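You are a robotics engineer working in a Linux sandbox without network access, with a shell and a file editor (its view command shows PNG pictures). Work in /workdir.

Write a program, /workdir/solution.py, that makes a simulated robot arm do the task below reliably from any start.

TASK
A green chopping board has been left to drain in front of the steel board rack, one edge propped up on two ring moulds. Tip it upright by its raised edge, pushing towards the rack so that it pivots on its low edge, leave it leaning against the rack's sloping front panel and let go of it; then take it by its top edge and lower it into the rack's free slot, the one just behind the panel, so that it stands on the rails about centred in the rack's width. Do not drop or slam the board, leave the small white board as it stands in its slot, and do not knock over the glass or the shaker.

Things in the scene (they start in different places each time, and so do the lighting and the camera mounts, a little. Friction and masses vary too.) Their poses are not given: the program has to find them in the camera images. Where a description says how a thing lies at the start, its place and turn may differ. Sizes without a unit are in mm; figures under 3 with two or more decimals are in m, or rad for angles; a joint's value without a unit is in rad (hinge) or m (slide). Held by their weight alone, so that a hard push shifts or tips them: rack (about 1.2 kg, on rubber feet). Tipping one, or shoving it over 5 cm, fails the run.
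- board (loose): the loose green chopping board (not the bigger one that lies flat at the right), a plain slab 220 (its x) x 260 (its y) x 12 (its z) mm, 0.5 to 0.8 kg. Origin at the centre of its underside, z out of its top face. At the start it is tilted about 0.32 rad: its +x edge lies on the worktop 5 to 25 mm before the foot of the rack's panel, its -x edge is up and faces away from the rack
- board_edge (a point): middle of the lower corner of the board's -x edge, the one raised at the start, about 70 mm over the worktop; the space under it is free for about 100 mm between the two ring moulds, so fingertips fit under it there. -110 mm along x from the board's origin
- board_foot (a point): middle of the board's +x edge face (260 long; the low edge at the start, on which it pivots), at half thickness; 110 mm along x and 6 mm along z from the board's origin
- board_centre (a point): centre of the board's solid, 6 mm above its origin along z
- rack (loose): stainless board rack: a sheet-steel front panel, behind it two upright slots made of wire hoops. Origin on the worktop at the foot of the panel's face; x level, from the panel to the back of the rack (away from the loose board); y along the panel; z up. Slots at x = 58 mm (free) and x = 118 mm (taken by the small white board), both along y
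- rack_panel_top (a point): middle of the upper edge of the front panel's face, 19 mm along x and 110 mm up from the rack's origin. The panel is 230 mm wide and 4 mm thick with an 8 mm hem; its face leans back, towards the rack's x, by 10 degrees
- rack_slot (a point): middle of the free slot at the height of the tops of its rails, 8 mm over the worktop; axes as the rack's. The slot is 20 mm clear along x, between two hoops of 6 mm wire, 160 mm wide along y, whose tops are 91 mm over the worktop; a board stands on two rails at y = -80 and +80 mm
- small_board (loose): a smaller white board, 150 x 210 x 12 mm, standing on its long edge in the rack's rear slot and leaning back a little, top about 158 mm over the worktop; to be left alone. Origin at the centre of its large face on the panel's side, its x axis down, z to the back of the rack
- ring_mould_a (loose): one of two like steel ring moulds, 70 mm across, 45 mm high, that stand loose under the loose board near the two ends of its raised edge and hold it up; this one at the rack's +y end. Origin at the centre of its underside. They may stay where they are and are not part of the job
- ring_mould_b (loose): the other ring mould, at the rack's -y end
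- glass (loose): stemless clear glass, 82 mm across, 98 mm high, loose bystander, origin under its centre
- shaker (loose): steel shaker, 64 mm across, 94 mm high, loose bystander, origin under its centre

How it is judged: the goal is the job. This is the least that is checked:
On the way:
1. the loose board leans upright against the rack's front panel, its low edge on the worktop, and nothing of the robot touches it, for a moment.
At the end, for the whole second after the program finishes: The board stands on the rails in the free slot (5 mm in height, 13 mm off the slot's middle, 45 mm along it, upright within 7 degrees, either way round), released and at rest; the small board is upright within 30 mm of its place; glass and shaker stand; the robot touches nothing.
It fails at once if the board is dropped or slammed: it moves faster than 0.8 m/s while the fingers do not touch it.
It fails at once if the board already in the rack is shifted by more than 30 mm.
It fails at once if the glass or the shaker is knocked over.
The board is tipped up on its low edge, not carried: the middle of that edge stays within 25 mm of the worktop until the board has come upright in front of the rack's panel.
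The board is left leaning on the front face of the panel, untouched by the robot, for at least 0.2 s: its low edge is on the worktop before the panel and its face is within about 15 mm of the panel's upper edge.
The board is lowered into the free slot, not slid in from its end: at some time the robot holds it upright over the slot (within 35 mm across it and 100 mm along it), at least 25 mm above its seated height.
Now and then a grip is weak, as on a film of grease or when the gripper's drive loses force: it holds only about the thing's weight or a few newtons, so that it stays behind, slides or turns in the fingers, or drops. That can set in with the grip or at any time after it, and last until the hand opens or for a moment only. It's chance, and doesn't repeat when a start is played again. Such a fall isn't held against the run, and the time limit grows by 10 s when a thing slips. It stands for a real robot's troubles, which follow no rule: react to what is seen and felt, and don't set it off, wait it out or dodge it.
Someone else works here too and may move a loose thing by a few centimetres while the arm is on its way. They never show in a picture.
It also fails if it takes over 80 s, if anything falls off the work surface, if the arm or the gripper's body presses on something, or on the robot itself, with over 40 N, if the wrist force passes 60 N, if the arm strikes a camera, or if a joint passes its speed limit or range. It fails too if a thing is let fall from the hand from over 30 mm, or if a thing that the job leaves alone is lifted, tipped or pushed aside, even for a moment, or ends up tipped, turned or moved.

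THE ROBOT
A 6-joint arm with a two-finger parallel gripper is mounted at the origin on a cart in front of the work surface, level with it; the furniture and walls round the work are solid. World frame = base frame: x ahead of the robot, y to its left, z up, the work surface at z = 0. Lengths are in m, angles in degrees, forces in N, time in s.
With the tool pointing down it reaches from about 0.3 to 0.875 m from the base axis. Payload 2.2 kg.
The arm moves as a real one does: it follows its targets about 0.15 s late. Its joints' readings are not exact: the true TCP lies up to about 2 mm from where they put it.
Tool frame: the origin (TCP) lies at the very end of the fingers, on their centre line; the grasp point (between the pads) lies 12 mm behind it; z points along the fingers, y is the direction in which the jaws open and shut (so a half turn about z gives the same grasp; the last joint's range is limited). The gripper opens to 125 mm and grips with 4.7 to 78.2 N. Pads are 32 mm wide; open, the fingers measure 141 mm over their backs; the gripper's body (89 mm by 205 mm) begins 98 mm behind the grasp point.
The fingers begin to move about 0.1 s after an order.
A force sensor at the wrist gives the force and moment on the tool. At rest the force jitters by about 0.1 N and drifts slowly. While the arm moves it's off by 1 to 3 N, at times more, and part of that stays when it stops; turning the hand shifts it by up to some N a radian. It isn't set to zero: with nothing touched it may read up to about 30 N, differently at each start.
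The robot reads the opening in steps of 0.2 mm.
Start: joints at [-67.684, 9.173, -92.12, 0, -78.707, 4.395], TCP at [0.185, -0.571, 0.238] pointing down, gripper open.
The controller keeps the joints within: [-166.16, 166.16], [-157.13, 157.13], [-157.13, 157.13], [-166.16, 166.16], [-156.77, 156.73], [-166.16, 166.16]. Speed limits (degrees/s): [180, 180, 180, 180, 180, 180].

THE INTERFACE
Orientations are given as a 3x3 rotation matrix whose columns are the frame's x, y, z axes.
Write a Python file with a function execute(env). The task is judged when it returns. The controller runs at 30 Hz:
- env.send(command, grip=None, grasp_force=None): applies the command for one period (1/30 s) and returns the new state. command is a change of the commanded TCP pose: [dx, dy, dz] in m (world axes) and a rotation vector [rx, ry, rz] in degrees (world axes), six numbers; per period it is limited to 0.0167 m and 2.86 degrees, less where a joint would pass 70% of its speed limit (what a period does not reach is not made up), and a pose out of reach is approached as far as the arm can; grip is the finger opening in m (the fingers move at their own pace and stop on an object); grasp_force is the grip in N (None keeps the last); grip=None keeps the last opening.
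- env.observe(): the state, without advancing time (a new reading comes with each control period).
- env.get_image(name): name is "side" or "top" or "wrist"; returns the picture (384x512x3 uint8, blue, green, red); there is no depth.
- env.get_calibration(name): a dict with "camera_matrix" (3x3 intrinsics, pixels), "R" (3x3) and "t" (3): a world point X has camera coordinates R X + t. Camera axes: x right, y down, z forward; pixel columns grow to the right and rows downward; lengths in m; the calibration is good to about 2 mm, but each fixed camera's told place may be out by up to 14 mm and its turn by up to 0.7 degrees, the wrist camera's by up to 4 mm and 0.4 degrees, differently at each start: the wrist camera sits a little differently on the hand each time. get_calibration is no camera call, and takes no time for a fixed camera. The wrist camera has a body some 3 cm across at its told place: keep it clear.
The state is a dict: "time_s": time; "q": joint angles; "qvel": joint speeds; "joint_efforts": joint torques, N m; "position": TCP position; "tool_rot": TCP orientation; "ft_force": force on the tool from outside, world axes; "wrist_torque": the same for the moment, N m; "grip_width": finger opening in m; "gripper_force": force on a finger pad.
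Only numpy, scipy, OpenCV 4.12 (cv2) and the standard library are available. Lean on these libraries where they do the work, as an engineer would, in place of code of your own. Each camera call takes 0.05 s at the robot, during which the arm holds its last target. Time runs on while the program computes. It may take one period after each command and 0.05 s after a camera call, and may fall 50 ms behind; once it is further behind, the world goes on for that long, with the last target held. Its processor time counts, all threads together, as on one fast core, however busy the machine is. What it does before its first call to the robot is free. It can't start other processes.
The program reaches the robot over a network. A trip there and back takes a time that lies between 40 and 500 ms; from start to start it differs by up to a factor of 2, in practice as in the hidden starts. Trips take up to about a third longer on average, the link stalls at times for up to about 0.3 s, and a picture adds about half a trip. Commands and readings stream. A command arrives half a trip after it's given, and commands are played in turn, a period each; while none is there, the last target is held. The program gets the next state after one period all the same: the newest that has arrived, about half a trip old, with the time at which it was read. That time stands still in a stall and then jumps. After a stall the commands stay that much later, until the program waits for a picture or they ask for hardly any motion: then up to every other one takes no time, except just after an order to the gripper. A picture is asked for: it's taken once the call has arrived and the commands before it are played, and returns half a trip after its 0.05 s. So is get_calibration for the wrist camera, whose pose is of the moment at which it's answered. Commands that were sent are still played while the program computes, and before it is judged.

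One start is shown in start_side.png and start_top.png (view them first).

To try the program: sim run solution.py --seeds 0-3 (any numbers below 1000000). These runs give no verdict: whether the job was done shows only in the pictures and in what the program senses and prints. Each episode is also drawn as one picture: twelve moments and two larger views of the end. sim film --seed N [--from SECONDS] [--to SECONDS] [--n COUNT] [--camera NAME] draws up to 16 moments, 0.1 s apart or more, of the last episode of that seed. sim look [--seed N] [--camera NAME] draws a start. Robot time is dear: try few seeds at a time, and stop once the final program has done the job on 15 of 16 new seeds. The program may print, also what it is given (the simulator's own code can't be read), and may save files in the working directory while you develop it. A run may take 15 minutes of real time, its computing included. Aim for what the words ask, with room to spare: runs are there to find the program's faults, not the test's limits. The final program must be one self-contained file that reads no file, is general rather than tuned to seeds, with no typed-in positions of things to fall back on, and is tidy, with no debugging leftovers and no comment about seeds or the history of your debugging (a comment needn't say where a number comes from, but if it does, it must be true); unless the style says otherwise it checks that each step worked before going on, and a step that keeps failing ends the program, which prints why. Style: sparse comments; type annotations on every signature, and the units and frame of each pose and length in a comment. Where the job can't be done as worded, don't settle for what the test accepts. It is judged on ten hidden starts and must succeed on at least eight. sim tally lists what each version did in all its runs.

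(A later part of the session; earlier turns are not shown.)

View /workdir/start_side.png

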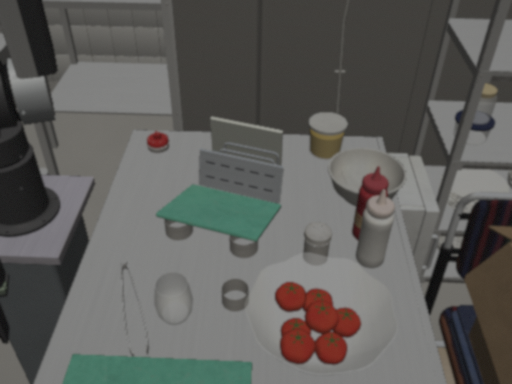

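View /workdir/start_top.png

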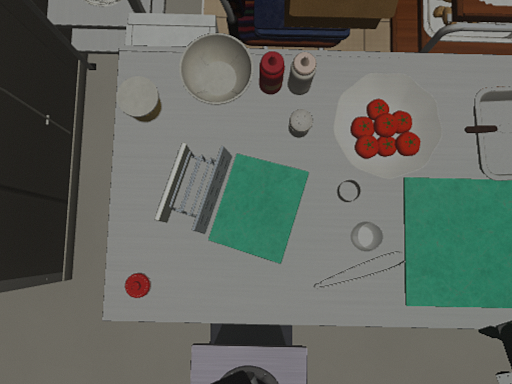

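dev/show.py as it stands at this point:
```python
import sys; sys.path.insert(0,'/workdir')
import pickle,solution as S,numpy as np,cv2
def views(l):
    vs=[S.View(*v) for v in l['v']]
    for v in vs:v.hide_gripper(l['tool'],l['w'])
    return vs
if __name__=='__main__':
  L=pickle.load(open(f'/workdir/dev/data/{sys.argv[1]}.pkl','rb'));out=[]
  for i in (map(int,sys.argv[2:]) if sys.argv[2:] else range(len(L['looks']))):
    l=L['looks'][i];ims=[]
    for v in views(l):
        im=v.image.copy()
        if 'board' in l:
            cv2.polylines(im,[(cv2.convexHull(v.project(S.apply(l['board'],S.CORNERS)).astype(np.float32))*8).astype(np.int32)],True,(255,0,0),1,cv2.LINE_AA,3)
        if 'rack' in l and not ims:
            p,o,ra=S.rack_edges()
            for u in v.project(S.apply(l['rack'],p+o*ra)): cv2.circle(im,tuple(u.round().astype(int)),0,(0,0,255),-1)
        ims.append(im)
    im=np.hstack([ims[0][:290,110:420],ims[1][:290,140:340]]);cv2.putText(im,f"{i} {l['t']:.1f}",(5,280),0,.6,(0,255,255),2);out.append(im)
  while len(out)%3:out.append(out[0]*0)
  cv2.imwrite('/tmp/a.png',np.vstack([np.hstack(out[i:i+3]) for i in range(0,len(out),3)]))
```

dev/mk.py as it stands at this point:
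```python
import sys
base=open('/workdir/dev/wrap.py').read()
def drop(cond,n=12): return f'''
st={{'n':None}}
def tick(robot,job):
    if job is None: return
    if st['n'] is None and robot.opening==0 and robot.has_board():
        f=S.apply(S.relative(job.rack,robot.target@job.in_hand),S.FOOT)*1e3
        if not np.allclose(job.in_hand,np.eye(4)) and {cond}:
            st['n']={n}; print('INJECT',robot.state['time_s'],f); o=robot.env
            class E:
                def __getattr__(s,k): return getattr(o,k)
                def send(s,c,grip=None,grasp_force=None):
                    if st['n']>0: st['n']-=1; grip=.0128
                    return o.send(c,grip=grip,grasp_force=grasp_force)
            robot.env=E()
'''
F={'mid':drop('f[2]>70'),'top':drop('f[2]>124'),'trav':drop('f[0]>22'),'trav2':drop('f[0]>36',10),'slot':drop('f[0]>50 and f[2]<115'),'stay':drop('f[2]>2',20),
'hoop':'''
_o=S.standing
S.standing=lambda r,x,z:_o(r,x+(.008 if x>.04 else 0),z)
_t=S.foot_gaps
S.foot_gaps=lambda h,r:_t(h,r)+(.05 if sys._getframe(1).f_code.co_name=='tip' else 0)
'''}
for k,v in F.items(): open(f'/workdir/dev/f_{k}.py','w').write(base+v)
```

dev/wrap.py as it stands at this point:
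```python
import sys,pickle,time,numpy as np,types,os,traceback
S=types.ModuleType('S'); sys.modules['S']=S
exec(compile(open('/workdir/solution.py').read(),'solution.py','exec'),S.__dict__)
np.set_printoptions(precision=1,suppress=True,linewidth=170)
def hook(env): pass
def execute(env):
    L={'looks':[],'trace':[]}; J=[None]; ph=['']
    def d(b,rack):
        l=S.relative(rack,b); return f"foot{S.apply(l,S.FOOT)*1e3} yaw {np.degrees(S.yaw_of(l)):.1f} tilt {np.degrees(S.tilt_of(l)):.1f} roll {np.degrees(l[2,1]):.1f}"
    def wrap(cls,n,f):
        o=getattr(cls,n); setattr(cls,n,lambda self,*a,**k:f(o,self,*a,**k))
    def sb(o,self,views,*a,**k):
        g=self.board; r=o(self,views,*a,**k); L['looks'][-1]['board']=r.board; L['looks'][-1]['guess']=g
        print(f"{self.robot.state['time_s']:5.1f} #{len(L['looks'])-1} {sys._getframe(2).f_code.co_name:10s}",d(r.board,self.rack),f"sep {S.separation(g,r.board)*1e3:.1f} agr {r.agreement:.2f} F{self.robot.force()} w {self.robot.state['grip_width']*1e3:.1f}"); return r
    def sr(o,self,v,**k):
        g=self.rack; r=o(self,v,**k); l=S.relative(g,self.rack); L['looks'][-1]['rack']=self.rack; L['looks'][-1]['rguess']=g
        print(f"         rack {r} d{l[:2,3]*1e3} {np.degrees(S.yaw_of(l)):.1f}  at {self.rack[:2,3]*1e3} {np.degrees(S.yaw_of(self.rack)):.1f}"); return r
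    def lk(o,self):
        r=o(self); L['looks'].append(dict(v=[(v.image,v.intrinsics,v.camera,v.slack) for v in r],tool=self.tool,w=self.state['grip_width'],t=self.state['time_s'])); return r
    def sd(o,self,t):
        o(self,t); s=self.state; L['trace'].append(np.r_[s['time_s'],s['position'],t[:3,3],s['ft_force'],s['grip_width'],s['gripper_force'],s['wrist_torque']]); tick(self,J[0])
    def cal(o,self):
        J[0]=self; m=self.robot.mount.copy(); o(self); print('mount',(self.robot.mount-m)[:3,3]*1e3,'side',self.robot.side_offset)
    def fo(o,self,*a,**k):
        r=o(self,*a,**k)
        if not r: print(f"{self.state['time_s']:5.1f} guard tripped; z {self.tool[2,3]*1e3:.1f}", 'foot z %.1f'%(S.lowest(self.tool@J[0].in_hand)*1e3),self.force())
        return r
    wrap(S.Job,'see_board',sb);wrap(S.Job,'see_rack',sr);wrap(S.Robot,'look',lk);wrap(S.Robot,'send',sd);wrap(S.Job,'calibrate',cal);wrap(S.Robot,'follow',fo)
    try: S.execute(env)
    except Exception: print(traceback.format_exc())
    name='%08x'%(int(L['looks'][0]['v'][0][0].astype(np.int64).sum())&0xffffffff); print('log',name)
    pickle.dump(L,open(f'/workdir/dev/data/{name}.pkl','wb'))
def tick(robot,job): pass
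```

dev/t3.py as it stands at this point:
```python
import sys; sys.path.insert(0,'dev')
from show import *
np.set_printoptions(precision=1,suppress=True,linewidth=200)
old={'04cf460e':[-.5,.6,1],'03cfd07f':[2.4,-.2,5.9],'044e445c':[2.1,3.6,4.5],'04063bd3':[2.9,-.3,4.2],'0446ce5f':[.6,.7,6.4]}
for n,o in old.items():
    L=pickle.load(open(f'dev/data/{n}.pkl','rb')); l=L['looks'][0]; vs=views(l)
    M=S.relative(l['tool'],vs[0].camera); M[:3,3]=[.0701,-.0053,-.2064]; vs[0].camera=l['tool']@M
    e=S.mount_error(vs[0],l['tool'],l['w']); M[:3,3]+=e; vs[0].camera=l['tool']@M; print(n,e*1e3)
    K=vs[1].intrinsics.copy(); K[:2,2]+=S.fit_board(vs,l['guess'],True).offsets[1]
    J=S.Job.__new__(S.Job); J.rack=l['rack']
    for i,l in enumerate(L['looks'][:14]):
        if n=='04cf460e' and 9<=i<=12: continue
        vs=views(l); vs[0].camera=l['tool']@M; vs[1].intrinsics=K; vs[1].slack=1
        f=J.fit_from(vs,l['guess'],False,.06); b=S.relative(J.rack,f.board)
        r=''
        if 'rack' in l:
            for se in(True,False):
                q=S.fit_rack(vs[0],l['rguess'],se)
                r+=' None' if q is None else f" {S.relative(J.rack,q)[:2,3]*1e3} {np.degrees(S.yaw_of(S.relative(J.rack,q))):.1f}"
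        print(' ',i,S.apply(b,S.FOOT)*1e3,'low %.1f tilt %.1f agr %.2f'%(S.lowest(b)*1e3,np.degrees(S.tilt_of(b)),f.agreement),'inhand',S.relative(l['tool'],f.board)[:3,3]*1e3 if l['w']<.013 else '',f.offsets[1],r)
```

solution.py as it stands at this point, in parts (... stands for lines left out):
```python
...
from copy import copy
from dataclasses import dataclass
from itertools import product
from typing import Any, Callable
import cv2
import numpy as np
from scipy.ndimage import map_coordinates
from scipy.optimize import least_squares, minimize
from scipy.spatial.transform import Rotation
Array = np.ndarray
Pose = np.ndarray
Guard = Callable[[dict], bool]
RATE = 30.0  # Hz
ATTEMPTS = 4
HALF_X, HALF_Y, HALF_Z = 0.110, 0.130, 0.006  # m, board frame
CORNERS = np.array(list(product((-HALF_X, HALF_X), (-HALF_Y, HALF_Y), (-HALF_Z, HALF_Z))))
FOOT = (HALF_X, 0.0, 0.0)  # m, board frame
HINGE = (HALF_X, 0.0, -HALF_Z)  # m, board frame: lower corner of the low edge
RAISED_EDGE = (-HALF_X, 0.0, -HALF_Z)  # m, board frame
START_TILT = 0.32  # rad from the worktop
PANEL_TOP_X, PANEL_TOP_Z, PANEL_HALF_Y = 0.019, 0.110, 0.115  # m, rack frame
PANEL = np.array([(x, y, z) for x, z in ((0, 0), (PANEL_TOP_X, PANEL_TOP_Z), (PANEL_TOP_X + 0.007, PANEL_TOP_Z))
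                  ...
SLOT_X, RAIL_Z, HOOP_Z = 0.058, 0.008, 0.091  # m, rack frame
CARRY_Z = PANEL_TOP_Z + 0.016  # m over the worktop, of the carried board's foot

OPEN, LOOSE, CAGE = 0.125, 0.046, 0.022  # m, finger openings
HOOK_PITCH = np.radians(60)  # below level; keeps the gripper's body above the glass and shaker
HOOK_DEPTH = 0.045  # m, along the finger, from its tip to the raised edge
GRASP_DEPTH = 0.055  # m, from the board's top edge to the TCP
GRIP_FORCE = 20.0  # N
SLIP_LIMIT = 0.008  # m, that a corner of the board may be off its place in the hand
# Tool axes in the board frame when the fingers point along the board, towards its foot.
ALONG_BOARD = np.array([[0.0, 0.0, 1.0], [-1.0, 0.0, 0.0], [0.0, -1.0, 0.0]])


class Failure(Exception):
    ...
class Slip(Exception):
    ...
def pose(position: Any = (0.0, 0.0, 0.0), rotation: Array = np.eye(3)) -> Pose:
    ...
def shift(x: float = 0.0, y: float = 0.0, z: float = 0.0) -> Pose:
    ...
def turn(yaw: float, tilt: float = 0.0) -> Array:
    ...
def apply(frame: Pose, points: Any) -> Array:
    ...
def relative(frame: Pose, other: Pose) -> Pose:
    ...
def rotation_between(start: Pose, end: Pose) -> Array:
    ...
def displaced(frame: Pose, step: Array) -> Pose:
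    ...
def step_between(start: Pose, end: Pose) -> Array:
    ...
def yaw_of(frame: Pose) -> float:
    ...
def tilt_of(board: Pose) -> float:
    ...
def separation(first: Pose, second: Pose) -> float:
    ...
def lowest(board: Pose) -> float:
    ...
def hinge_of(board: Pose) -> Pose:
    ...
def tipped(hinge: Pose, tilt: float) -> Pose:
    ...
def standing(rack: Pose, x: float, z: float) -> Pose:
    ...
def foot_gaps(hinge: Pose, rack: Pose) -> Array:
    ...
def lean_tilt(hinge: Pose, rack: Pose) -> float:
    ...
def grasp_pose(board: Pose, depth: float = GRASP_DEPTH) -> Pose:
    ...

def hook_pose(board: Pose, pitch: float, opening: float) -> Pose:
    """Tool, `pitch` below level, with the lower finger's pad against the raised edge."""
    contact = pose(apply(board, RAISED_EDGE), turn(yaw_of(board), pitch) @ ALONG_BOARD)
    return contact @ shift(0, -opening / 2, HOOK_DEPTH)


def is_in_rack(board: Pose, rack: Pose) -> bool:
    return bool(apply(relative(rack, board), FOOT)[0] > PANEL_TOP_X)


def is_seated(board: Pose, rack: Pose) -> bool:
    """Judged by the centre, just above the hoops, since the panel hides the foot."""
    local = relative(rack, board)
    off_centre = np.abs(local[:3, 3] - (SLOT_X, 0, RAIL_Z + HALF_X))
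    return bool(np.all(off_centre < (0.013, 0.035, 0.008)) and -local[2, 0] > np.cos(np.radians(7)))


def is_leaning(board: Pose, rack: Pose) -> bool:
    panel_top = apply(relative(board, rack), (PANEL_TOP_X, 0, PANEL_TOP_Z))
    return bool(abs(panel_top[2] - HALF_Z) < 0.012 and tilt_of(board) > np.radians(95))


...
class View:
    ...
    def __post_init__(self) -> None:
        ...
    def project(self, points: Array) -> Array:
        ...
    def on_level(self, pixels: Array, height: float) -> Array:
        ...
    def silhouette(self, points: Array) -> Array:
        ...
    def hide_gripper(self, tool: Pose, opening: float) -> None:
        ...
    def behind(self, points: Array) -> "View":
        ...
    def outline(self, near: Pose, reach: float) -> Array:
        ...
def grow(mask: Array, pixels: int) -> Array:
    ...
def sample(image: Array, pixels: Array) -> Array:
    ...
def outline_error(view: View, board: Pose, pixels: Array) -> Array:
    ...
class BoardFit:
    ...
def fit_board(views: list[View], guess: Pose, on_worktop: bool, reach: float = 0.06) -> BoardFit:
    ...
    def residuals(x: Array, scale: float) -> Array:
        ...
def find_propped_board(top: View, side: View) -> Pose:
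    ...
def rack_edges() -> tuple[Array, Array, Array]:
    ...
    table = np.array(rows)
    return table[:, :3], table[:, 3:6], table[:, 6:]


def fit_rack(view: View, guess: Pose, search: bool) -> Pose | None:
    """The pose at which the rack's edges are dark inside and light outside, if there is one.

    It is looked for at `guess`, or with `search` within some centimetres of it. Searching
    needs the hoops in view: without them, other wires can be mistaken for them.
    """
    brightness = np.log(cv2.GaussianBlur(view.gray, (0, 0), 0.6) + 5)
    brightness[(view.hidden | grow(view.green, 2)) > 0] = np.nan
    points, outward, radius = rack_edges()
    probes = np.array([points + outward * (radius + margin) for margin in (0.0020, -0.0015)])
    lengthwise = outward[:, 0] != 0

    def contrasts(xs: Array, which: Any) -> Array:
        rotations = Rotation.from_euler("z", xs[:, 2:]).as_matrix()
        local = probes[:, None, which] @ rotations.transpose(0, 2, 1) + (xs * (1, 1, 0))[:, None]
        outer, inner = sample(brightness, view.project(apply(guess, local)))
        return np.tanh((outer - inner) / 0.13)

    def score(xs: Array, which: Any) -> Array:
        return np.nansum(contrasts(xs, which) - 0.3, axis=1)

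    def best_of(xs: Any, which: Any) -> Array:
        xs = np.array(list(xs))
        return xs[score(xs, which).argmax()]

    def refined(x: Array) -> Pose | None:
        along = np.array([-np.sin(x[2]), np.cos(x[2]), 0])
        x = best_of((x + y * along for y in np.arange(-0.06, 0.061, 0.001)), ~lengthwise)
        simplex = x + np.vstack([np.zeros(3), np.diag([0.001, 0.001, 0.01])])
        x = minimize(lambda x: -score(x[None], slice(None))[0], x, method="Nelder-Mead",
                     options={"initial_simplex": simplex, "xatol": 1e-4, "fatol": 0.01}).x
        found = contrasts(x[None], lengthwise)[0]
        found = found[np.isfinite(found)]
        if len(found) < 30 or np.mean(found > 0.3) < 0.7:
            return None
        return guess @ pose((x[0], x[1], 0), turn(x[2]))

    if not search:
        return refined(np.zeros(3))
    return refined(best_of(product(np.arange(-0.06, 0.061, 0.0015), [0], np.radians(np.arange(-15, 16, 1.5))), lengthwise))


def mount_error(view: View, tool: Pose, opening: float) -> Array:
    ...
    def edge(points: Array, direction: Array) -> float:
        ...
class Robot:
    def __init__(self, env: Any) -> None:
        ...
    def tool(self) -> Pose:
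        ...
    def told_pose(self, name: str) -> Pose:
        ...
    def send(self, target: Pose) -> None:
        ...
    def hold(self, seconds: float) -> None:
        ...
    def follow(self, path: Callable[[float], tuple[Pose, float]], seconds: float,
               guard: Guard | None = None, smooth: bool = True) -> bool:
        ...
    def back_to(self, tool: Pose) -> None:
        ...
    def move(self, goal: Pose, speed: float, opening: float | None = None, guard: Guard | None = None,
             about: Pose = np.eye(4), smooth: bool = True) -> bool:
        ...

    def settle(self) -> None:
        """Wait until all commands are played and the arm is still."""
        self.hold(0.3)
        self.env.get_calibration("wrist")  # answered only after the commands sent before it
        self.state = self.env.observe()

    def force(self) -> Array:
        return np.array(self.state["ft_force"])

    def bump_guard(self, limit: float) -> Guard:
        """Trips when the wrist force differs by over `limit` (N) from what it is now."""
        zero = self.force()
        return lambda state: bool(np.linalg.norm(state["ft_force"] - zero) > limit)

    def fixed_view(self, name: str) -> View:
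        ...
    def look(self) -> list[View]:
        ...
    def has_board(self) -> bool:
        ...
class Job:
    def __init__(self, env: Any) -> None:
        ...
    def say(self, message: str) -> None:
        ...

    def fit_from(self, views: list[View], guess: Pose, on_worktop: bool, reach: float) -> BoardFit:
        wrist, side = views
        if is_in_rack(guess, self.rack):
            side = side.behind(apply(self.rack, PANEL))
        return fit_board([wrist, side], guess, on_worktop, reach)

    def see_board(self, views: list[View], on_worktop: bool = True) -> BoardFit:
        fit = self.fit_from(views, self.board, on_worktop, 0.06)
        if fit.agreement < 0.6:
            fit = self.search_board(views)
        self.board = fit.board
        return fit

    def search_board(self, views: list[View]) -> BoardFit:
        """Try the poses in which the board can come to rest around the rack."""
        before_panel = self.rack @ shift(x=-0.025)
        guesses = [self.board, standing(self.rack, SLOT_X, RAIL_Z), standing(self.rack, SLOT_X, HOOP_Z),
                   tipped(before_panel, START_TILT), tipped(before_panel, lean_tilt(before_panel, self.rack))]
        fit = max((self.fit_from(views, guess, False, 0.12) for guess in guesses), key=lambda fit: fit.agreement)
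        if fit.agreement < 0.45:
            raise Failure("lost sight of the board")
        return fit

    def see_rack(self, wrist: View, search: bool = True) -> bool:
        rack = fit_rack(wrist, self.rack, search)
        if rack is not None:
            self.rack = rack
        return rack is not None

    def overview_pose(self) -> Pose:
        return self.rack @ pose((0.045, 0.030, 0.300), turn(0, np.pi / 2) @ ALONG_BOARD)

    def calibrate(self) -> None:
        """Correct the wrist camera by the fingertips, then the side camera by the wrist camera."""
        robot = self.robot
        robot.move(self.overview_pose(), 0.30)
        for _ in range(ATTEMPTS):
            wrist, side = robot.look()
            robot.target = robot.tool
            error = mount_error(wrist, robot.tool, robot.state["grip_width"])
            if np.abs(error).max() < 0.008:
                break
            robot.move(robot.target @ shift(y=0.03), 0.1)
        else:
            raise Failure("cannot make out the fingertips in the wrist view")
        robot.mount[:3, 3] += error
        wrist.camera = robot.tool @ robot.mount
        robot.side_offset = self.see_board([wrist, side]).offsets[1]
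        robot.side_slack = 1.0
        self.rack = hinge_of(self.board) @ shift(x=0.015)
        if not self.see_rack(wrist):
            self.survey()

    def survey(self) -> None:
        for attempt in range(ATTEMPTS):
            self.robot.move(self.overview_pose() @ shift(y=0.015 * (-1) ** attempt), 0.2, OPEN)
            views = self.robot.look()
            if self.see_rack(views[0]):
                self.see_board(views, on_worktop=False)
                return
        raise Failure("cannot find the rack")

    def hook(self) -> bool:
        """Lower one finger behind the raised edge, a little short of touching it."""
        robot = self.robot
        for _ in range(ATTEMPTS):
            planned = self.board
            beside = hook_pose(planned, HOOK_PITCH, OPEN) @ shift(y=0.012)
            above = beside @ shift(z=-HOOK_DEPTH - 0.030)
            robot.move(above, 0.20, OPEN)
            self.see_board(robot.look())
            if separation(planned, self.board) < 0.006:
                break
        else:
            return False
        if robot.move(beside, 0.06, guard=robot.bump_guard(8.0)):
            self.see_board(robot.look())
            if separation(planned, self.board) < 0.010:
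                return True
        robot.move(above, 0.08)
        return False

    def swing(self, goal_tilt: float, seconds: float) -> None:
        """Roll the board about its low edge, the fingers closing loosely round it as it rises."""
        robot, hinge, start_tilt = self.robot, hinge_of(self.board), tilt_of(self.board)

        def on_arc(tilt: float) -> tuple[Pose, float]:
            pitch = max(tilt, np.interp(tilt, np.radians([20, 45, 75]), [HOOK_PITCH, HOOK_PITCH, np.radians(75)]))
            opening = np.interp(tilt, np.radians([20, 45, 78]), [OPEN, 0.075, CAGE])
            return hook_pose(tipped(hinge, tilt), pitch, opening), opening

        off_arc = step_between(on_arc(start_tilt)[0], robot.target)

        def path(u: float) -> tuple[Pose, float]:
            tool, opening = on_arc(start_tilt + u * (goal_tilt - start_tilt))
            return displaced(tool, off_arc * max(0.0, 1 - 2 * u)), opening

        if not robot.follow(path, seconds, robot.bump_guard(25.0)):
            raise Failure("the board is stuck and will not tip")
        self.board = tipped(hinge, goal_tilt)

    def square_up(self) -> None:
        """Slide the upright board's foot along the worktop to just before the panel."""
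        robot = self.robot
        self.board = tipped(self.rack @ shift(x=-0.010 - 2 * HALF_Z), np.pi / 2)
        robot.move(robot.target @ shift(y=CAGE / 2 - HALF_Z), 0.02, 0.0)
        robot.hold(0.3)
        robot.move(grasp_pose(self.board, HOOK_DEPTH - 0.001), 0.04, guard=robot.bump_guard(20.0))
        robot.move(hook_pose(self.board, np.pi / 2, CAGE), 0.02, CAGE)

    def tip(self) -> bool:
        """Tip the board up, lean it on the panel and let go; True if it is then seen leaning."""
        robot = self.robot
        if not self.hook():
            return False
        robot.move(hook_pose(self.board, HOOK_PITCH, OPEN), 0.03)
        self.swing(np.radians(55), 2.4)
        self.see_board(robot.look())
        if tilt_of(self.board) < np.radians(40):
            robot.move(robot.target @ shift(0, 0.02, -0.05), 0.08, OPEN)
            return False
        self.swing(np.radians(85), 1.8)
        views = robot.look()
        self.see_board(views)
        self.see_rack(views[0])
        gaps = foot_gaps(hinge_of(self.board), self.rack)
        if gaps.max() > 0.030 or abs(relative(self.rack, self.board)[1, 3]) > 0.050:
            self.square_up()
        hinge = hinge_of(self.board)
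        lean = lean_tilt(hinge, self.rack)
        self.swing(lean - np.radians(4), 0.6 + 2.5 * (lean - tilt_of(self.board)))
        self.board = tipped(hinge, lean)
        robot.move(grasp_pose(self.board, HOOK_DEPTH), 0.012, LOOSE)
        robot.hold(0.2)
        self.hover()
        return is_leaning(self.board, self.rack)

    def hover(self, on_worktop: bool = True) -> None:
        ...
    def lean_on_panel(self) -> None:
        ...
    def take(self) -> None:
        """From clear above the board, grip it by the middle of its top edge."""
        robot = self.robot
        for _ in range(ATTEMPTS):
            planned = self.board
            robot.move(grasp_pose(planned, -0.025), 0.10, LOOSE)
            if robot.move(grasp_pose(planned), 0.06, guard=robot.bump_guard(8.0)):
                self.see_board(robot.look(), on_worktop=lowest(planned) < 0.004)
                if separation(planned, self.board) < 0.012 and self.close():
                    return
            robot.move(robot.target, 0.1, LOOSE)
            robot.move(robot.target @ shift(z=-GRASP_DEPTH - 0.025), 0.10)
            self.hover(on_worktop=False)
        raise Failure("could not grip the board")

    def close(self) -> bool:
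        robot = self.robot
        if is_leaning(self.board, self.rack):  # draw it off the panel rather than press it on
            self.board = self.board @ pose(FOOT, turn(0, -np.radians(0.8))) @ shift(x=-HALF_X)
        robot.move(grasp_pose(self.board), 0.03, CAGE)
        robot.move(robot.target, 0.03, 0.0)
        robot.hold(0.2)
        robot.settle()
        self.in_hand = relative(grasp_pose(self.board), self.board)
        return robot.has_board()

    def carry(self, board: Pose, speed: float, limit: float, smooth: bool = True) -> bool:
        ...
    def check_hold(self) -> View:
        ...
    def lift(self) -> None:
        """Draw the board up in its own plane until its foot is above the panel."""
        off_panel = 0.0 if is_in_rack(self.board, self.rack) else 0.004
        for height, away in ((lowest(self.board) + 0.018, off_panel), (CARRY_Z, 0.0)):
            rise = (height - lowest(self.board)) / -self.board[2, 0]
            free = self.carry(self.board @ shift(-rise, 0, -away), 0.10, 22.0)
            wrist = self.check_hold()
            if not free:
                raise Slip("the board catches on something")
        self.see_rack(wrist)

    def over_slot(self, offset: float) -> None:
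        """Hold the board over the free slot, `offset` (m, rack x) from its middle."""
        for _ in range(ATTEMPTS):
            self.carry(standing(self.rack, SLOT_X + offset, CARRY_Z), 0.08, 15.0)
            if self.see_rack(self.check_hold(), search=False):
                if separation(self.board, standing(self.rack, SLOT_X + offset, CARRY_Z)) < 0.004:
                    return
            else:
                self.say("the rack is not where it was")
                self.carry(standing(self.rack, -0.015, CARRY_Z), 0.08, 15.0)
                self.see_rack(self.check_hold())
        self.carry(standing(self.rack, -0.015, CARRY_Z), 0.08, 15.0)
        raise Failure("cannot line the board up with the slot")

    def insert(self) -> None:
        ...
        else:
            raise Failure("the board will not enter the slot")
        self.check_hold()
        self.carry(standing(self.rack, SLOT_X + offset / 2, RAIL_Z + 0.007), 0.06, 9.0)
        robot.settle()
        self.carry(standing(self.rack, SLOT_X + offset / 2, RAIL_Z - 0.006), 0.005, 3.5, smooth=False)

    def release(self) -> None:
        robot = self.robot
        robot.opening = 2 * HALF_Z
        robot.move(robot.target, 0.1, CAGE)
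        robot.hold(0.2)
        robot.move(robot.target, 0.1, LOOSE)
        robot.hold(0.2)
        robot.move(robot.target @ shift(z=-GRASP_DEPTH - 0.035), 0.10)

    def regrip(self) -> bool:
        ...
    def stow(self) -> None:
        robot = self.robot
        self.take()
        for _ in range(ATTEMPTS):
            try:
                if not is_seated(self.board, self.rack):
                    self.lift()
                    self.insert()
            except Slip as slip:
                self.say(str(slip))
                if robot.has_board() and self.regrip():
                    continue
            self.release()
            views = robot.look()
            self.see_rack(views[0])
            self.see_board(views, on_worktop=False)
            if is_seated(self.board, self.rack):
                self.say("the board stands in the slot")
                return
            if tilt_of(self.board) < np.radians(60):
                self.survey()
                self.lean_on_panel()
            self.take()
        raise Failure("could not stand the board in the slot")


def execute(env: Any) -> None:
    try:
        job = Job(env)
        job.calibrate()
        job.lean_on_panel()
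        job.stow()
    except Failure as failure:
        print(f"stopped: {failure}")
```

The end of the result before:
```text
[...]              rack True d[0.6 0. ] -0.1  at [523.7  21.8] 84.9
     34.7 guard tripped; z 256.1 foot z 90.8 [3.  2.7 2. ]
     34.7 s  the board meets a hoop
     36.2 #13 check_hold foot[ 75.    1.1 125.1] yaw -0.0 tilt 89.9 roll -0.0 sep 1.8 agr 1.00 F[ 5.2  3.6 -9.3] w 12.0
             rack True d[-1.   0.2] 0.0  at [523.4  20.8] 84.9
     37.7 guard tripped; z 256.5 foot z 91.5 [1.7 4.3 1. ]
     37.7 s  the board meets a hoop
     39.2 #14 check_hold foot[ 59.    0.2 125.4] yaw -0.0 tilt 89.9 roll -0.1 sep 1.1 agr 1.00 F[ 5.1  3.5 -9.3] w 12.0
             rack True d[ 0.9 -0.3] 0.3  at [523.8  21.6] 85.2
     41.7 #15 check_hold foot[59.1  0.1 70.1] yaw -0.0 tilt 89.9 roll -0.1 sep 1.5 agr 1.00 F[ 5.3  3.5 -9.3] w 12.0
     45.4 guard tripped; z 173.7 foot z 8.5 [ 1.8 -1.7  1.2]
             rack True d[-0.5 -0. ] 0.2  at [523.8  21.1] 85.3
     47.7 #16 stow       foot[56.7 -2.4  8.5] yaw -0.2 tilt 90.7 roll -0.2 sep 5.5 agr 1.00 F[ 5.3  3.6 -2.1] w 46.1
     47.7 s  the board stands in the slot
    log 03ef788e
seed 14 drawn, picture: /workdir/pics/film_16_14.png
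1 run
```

```bash
cd /workdir; python3 dev/show.py 0445e73c 8 10 11 12 15 18; cp /tmp/a.png /tmp/b.png; python3 dev/show.py 04002a88 9 10 11 12 13 14; cp /tmp/a.png /tmp/c.png; python3 dev/show.py 03ef788e 4 5 6; python3 -c "
import cv2,numpy as np
cv2.imwrite('/tmp/a.png',np.vstack([cv2.imread(f'/tmp/{c}.png') for c in 'bca']))"
```

View /tmp/a.png

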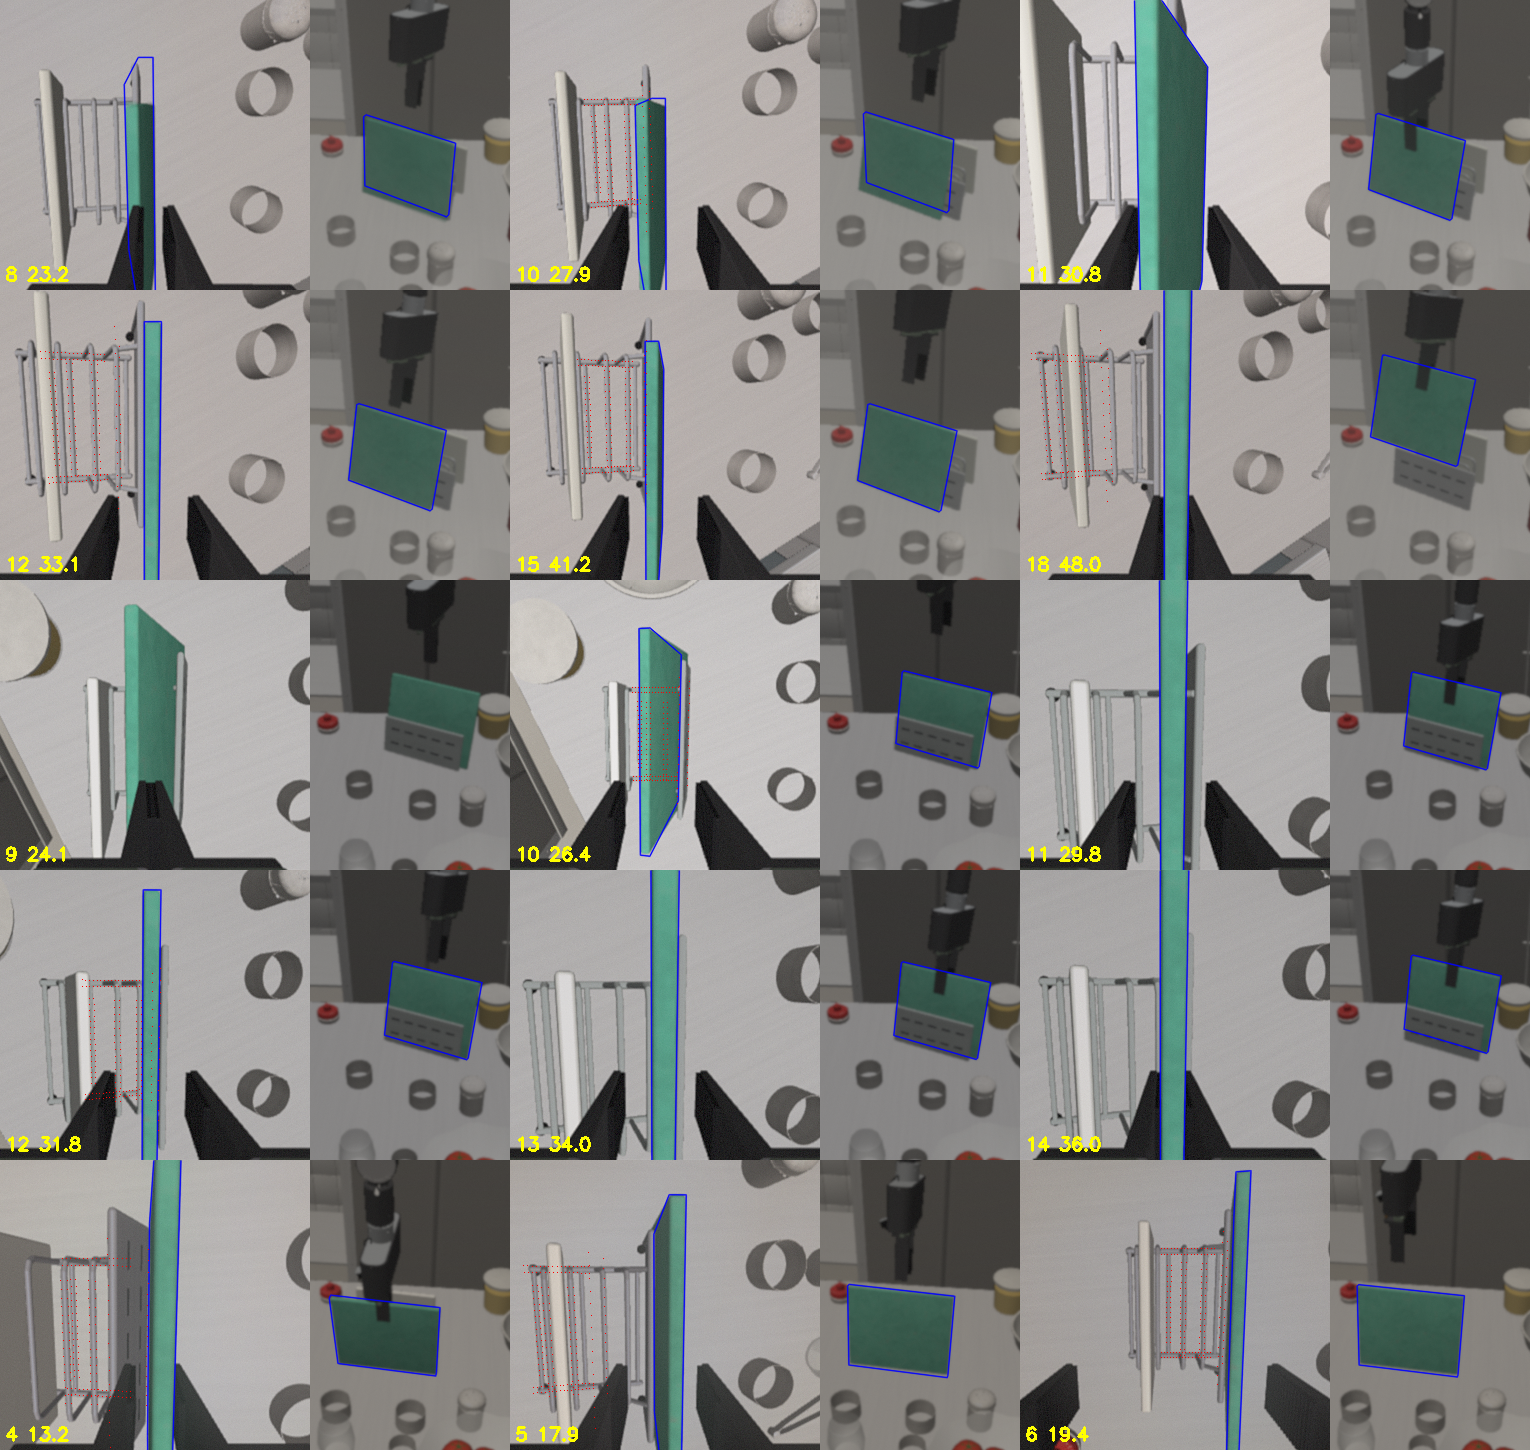

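```bash
cd /workdir; python3 - <<'E'
s=open('solution.py').read()
def rep(a,b,new):
    global s
    i=s.index(a); j=s.index(b,i); s=s[:i]+new+s[j:]
def sub(a,b):
    global s
    assert a in s,a
    s=s.replace(a,b)
rep("def is_in_rack","def is_seated",'''def panel_clearance(board: Pose, rack: Pose) -> float:
    """Distance (m) from the board's face to the panel's upper edge, negative behind the panel."""
    return float(apply(relative(board, rack), (PANEL_TOP_X, 0, PANEL_TOP_Z))[2] - HALF_Z)


def is_in_rack(board: Pose, rack: Pose) -> bool:
    return panel_clearance(board, rack) < -2 * HALF_Z


''')
rep("    panel_top = apply(relative(board","# ------",'''    return abs(panel_clearance(board, rack)) < 0.010 and tilt_of(board) > np.radians(95)


''')
rep("    It is looked for at","    brightness =",'''    It is looked for at `guess`, or with `search` within some centimetres of it. As the wires
    repeat, searching needs a view from before the small board, with the free slot in sight.
    """
''')
rep("    def see_board","    def overview_pose",'''    def see_board(self, views: list[View], on_worktop: bool = True) -> BoardFit:
        fit = self.fit_from(views, self.board, on_worktop, 0.06)
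        if fit.agreement < 0.85 or separation(fit.board, self.board) > 0.05:
            fit = max([fit, *self.search_board(views)], key=lambda fit: fit.agreement)
        if fit.agreement < 0.45:
            raise Failure("lost sight of the board")
        self.board = fit.board
        return fit

    def search_board(self, views: list[View]) -> list[BoardFit]:
        """Fits from the poses in which the board can come to rest around the rack."""
        before_panel = self.rack @ shift(x=-0.025)
        guesses = [standing(self.rack, SLOT_X, RAIL_Z), standing(self.rack, SLOT_X, HOOP_Z),
                   tipped(self.rack, np.radians(105)), tipped(before_panel, np.radians(105)),
                   tipped(before_panel, START_TILT)]
        rough = [self.fit_from(views, guess, False, 0.12) for guess in guesses]
        return [self.fit_from(views, fit.board, False, 0.06) for fit in rough]

    def see_rack(self, wrist: View, search: bool) -> bool:
        rack = fit_rack(wrist, self.rack, search)
        if rack is not None:
            self.rack = rack
        return rack is not None

''')
sub("pose((0.045, 0.030, 0.300)","pose((0.055, 0.030, 0.300)")
rep("        robot.side_offset = self.see_board","    def hook(",'''        fit = fit_board([wrist, side], self.board, True)
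        if fit.agreement < 0.6:
            raise Failure("the wrist and side views disagree about the board")
        self.board, self.rack = fit.board, hinge_of(fit.board) @ shift(x=0.015)
        robot.side_offset, robot.side_slack = fit.offsets[1], 1.0
        if not self.see_rack(wrist, search=True):
            self.survey()

    def survey(self) -> None:
        """Find the rack and the board afresh, from above."""
        for offset in (0.0, -0.02, 0.02, 0.04):  # m, tool y
            self.robot.move(self.overview_pose() @ shift(y=offset), 0.2, OPEN)
            views = self.robot.look()
            if self.see_rack(views[0], search=True):
                self.see_board(views, on_worktop=False)
                return
        raise Failure("cannot find the rack")

''')
sub('''            planned = self.board
            beside =''','''            planned = self.board
            if not 0.055 < apply(planned, RAISED_EDGE)[2] < 0.120:
                raise Failure("the board has no raised edge to tip it by")
            beside =''')
rep("    def square_up","    def tip(",'''    def square_up(self) -> None:
        """Move the upright board's foot, barely off the worktop, to just before the panel."""
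        robot = self.robot
        robot.move(grasp_pose(self.board, HOOK_DEPTH), 0.02, 0.0)
        robot.hold(0.3)
        bumped = robot.bump_guard(20.0)
        self.board = tipped(self.rack @ shift(x=-0.008 - 2 * HALF_Z), np.pi / 2)
        for goal in (robot.target @ shift(z=-0.005), grasp_pose(self.board, HOOK_DEPTH - 0.005),
                     grasp_pose(self.board, HOOK_DEPTH - 0.001)):
            if not robot.move(goal, 0.04, guard=bumped):
                break
        robot.move(robot.target, 0.02, CAGE)

''')
rep("        views = robot.look()\n        self.see_board(views)\n        self.see_rack(views[0])\n        gaps","    def close(",'''        for _ in range(ATTEMPTS):
            views = robot.look()
            self.see_rack(views[0], search=True)
            self.see_board(views)
            hinge = hinge_of(self.board)
            if foot_gaps(hinge, self.rack).max() < 0.030 and abs(relative(self.rack, hinge)[1, 3]) < 0.060:
                break
            self.say("the board's foot is too far from the panel")
            self.square_up()
        lean = lean_tilt(hinge, self.rack)
        self.swing(lean - np.radians(4), 0.6 + 2.5 * (lean - tilt_of(self.board)))
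        self.board = tipped(hinge, lean)
        robot.move(grasp_pose(self.board, HOOK_DEPTH), 0.012, LOOSE)
        robot.hold(0.2)
        robot.move(grasp_pose(self.board, -HOVER), 0.10)
        self.inspect(on_worktop=True)
        return is_leaning(self.board, self.rack)

    def inspect(self, on_worktop: bool) -> None:
        """Look at the board and the rack, the hand being clear above them."""
        views = self.robot.look()
        rack_in_place = self.see_rack(views[0], search=False)
        self.see_board(views, on_worktop)
        if not rack_in_place and not is_in_rack(self.board, self.rack):
            self.survey()

    def lean_on_panel(self) -> None:
        for _ in range(ATTEMPTS):
            if not self.tip():
                self.say("the board is not up yet")
                self.survey()
            if is_leaning(self.board, self.rack):
                self.say("the board leans on the panel")
                return
        raise Failure("could not tip the board up")

    def take(self) -> None:
        """From clear above the standing board, grip it by the middle of its top edge."""
        robot = self.robot
        for _ in range(2 * ATTEMPTS):
            planned, above = self.board, grasp_pose(self.board, -HOVER)
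            if not np.radians(65) < tilt_of(planned) < np.radians(128) or abs(planned[2, 1]) > 0.4:
                raise Failure("the board lies where it cannot be taken by its top edge")
            on_worktop = not is_in_rack(planned, self.rack) and lowest(planned) < 0.005
            if np.linalg.norm(step_between(robot.target, above)[:3]) < 0.015:
                robot.move(grasp_pose(planned, -0.015), 0.08, LOOSE)
                if robot.move(grasp_pose(planned), 0.06, guard=robot.bump_guard(8.0)):
                    self.see_board(robot.look(), on_worktop)
                    if separation(planned, self.board) < 0.018 and self.close():
                        return
                self.release()
            else:
                robot.move(above, 0.12, LOOSE)
            self.inspect(on_worktop)
        raise Failure("could not grip the board")

''')
sub("GRIP_FORCE =","HOVER = 0.035  # m, from the board's top edge up to the TCP\nGRIP_FORCE =")
sub("""            wrist = self.check_hold()
            if not free:
                raise Slip("the board catches on something")
        self.see_rack(wrist)
""","""            self.check_hold()
            if not free:
                raise Slip("the board catches on something")
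""")
sub("""                self.see_rack(self.check_hold())
        self.carry(standing(self.rack, -0.015, CARRY_Z), 0.08, 15.0)
""","""                self.see_rack(self.check_hold(), search=True)
""")
rep("    def release","def execute",'''    def ease_open(self) -> None:
        """Free the board, the fingers staying close enough round it to keep it from toppling."""
        self.robot.opening = max(self.robot.opening, 2 * HALF_Z)
        self.robot.move(self.robot.target, 0.1, max(self.robot.opening, CAGE))
        self.robot.hold(0.2)

    def release(self) -> None:
        robot = self.robot
        self.ease_open()
        robot.move(robot.target, 0.1, LOOSE)
        robot.hold(0.2)
        robot.move(robot.target @ shift(z=-GRASP_DEPTH - HOVER), 0.10)

    def set_down(self) -> bool:
        """Lower the slipping board on to what is under it; False if it is out of the fingers."""
        robot = self.robot
        for _ in range(ATTEMPTS):
            height = lowest(self.board)
            clearance = height - (RAIL_Z if is_in_rack(self.board, self.rack) else 0.0)
            depth = relative(self.board, robot.tool)[0, 3] + HALF_X
            if depth < 0.002 or not robot.has_board():
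                return False
            if clearance < 0.003:
                break
            # Pause while empty fingers would still be above a board that has slid out of them.
            drop = clearance - depth - 0.003 if clearance > depth + 0.012 else clearance + 0.001
            robot.move(robot.target @ shift(z=drop), 0.04, guard=robot.bump_guard(10.0), smooth=False)
            self.board = self.board @ shift(x=drop)
            self.see_board(robot.look(), on_worktop=False)
            if lowest(self.board) > height - drop / 2:
                break
        return robot.has_board()

    def regrip_if_unsteady(self) -> bool:
        """After a slip, set the board down; grip it afresh at once if it would not stand alone."""
        if not self.set_down() or is_seated(self.board, self.rack) or is_leaning(self.board, self.rack):
            return False
        self.ease_open()
        self.see_board(self.robot.look(), on_worktop=False)
        return self.close()

    def stow(self) -> None:
        holding = False
        for _ in range(ATTEMPTS):
            if not holding:
                if tilt_of(self.board) < np.radians(60):
                    self.survey()
                    self.lean_on_panel()
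                self.take()
            try:
                self.lift()
                self.insert()
                holding = False
            except Slip as slip:
                self.say(str(slip))
                holding = self.regrip_if_unsteady()
            if not holding:
                self.release()
                self.inspect(on_worktop=False)
                if is_seated(self.board, self.rack):
                    self.say("the board stands in the slot")
                    return
        raise Failure("could not stand the board in the slot")


''')
sub('''        zero = self.force()
        return lambda''','''        zero = np.array(self.state["ft_force"])
        return lambda''')
rep("    def force(self)","    def bump_guard","")
open('solution.py','w').write(s)
w=open('dev/wrap.py').read()
w=w.replace("def hook(env): pass","S.Robot.force=lambda s:np.array(s.state['ft_force'])")
w=w.replace("    def cal(o,self):\n","    def cal(o,self):\n")
open('dev/wrap.py','w').write(w)
m=open('dev/mk.py').read()
m=m.replace("_o=S.standing\nS.standing=lambda r,x,z:_o(r,x+(.008 if x>.04 else 0),z)\n","cnt=[0]\n").replace("S.foot_gaps=lambda h,r:_t(h,r)+(.05 if sys._getframe(1).f_code.co_name=='tip' else 0)","def fg(h,r):\n    cnt[0]+=1; return _t(h,r)+(.05 if cnt[0]==1 else 0)\nS.foot_gaps=fg").replace("'hoop'","'square'").replace("drop('f[2]>124')","drop('f[2]>124',8)")
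open('dev/mk.py','w').write(m)
E
python3 dev/mk.py
cat > dev/t6.py <<'E'
import sys,time; sys.path.insert(0,'dev')
from show import *
np.set_printoptions(precision=1,suppress=True,linewidth=200)
for n,ii in(('0445e73c',(8,9,10,11,12,15,18)),('04002a88',(10,11,12,13,14)),('04473754',(10,)),('03ef788e',(5,6))):
    L=pickle.load(open(f'dev/data/{n}.pkl','rb'))
    for i in ii:
        l=L['looks'][i];J=S.Job.__new__(S.Job);J.rack=L['looks'][4]['rack'];J.board=l['guess'];t=time.process_time()
        vs=views(l);f=J.see_board(vs,False);b=S.relative(J.rack,f.board)
        print(n,i,S.apply(b,S.FOOT)*1e3,'%.1f %.2f %.2fs'%(np.degrees(S.tilt_of(b)),f.agreement,time.process_time()-t),S.is_in_rack(f.board,J.rack),S.is_leaning(f.board,J.rack),J.see_rack(vs[0],False))
E
python3 dev/t6.py
```

```text
0445e73c 8 [-13.8  16.9   9.2] 104.5 0.90 0.44s False True True
0445e73c 9 [-18.6  56.6   3.8] 106.1 1.00 0.43s False True True
0445e73c 10 [-18.5  55.7   3.8] 106.0 1.00 0.37s False True True
0445e73c 11 [-18.4  56.8   2.7] 106.0 1.00 0.39s False True True
0445e73c 12 [-22.3  54.3   4.9] 107.2 1.00 0.02s False True True
0445e73c 15 [-25.6  55.5   4.1] 109.5 0.99 0.40s False True True
0445e73c 18 [  8.6  59.2 129.7] 110.8 0.84 0.34s False False False
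04002a88 10 [23.1 -7.4  9.9] 103.3 0.94 0.36s True False False
04002a88 11 [10.  -6.7 10.9] 106.9 1.00 0.04s True False False
04002a88 12 [ 5.6 -9.7 14. ] 108.3 1.00 0.03s True False True
04002a88 13 [12.5 -6.4 10.1] 106.3 1.00 0.03s True False True
04002a88 14 [16.1 -4.8 28.9] 106.2 1.00 0.03s True False True
04473754 10 [54.  -3.2  8.8] 94.1 1.00 0.36s True False True
03ef788e 5 [-16.2   1.7   1.8] 102.1 0.82 0.41s False True True
03ef788e 6 [-15.    2.    1.7] 101.6 0.87 0.03s False True True
```

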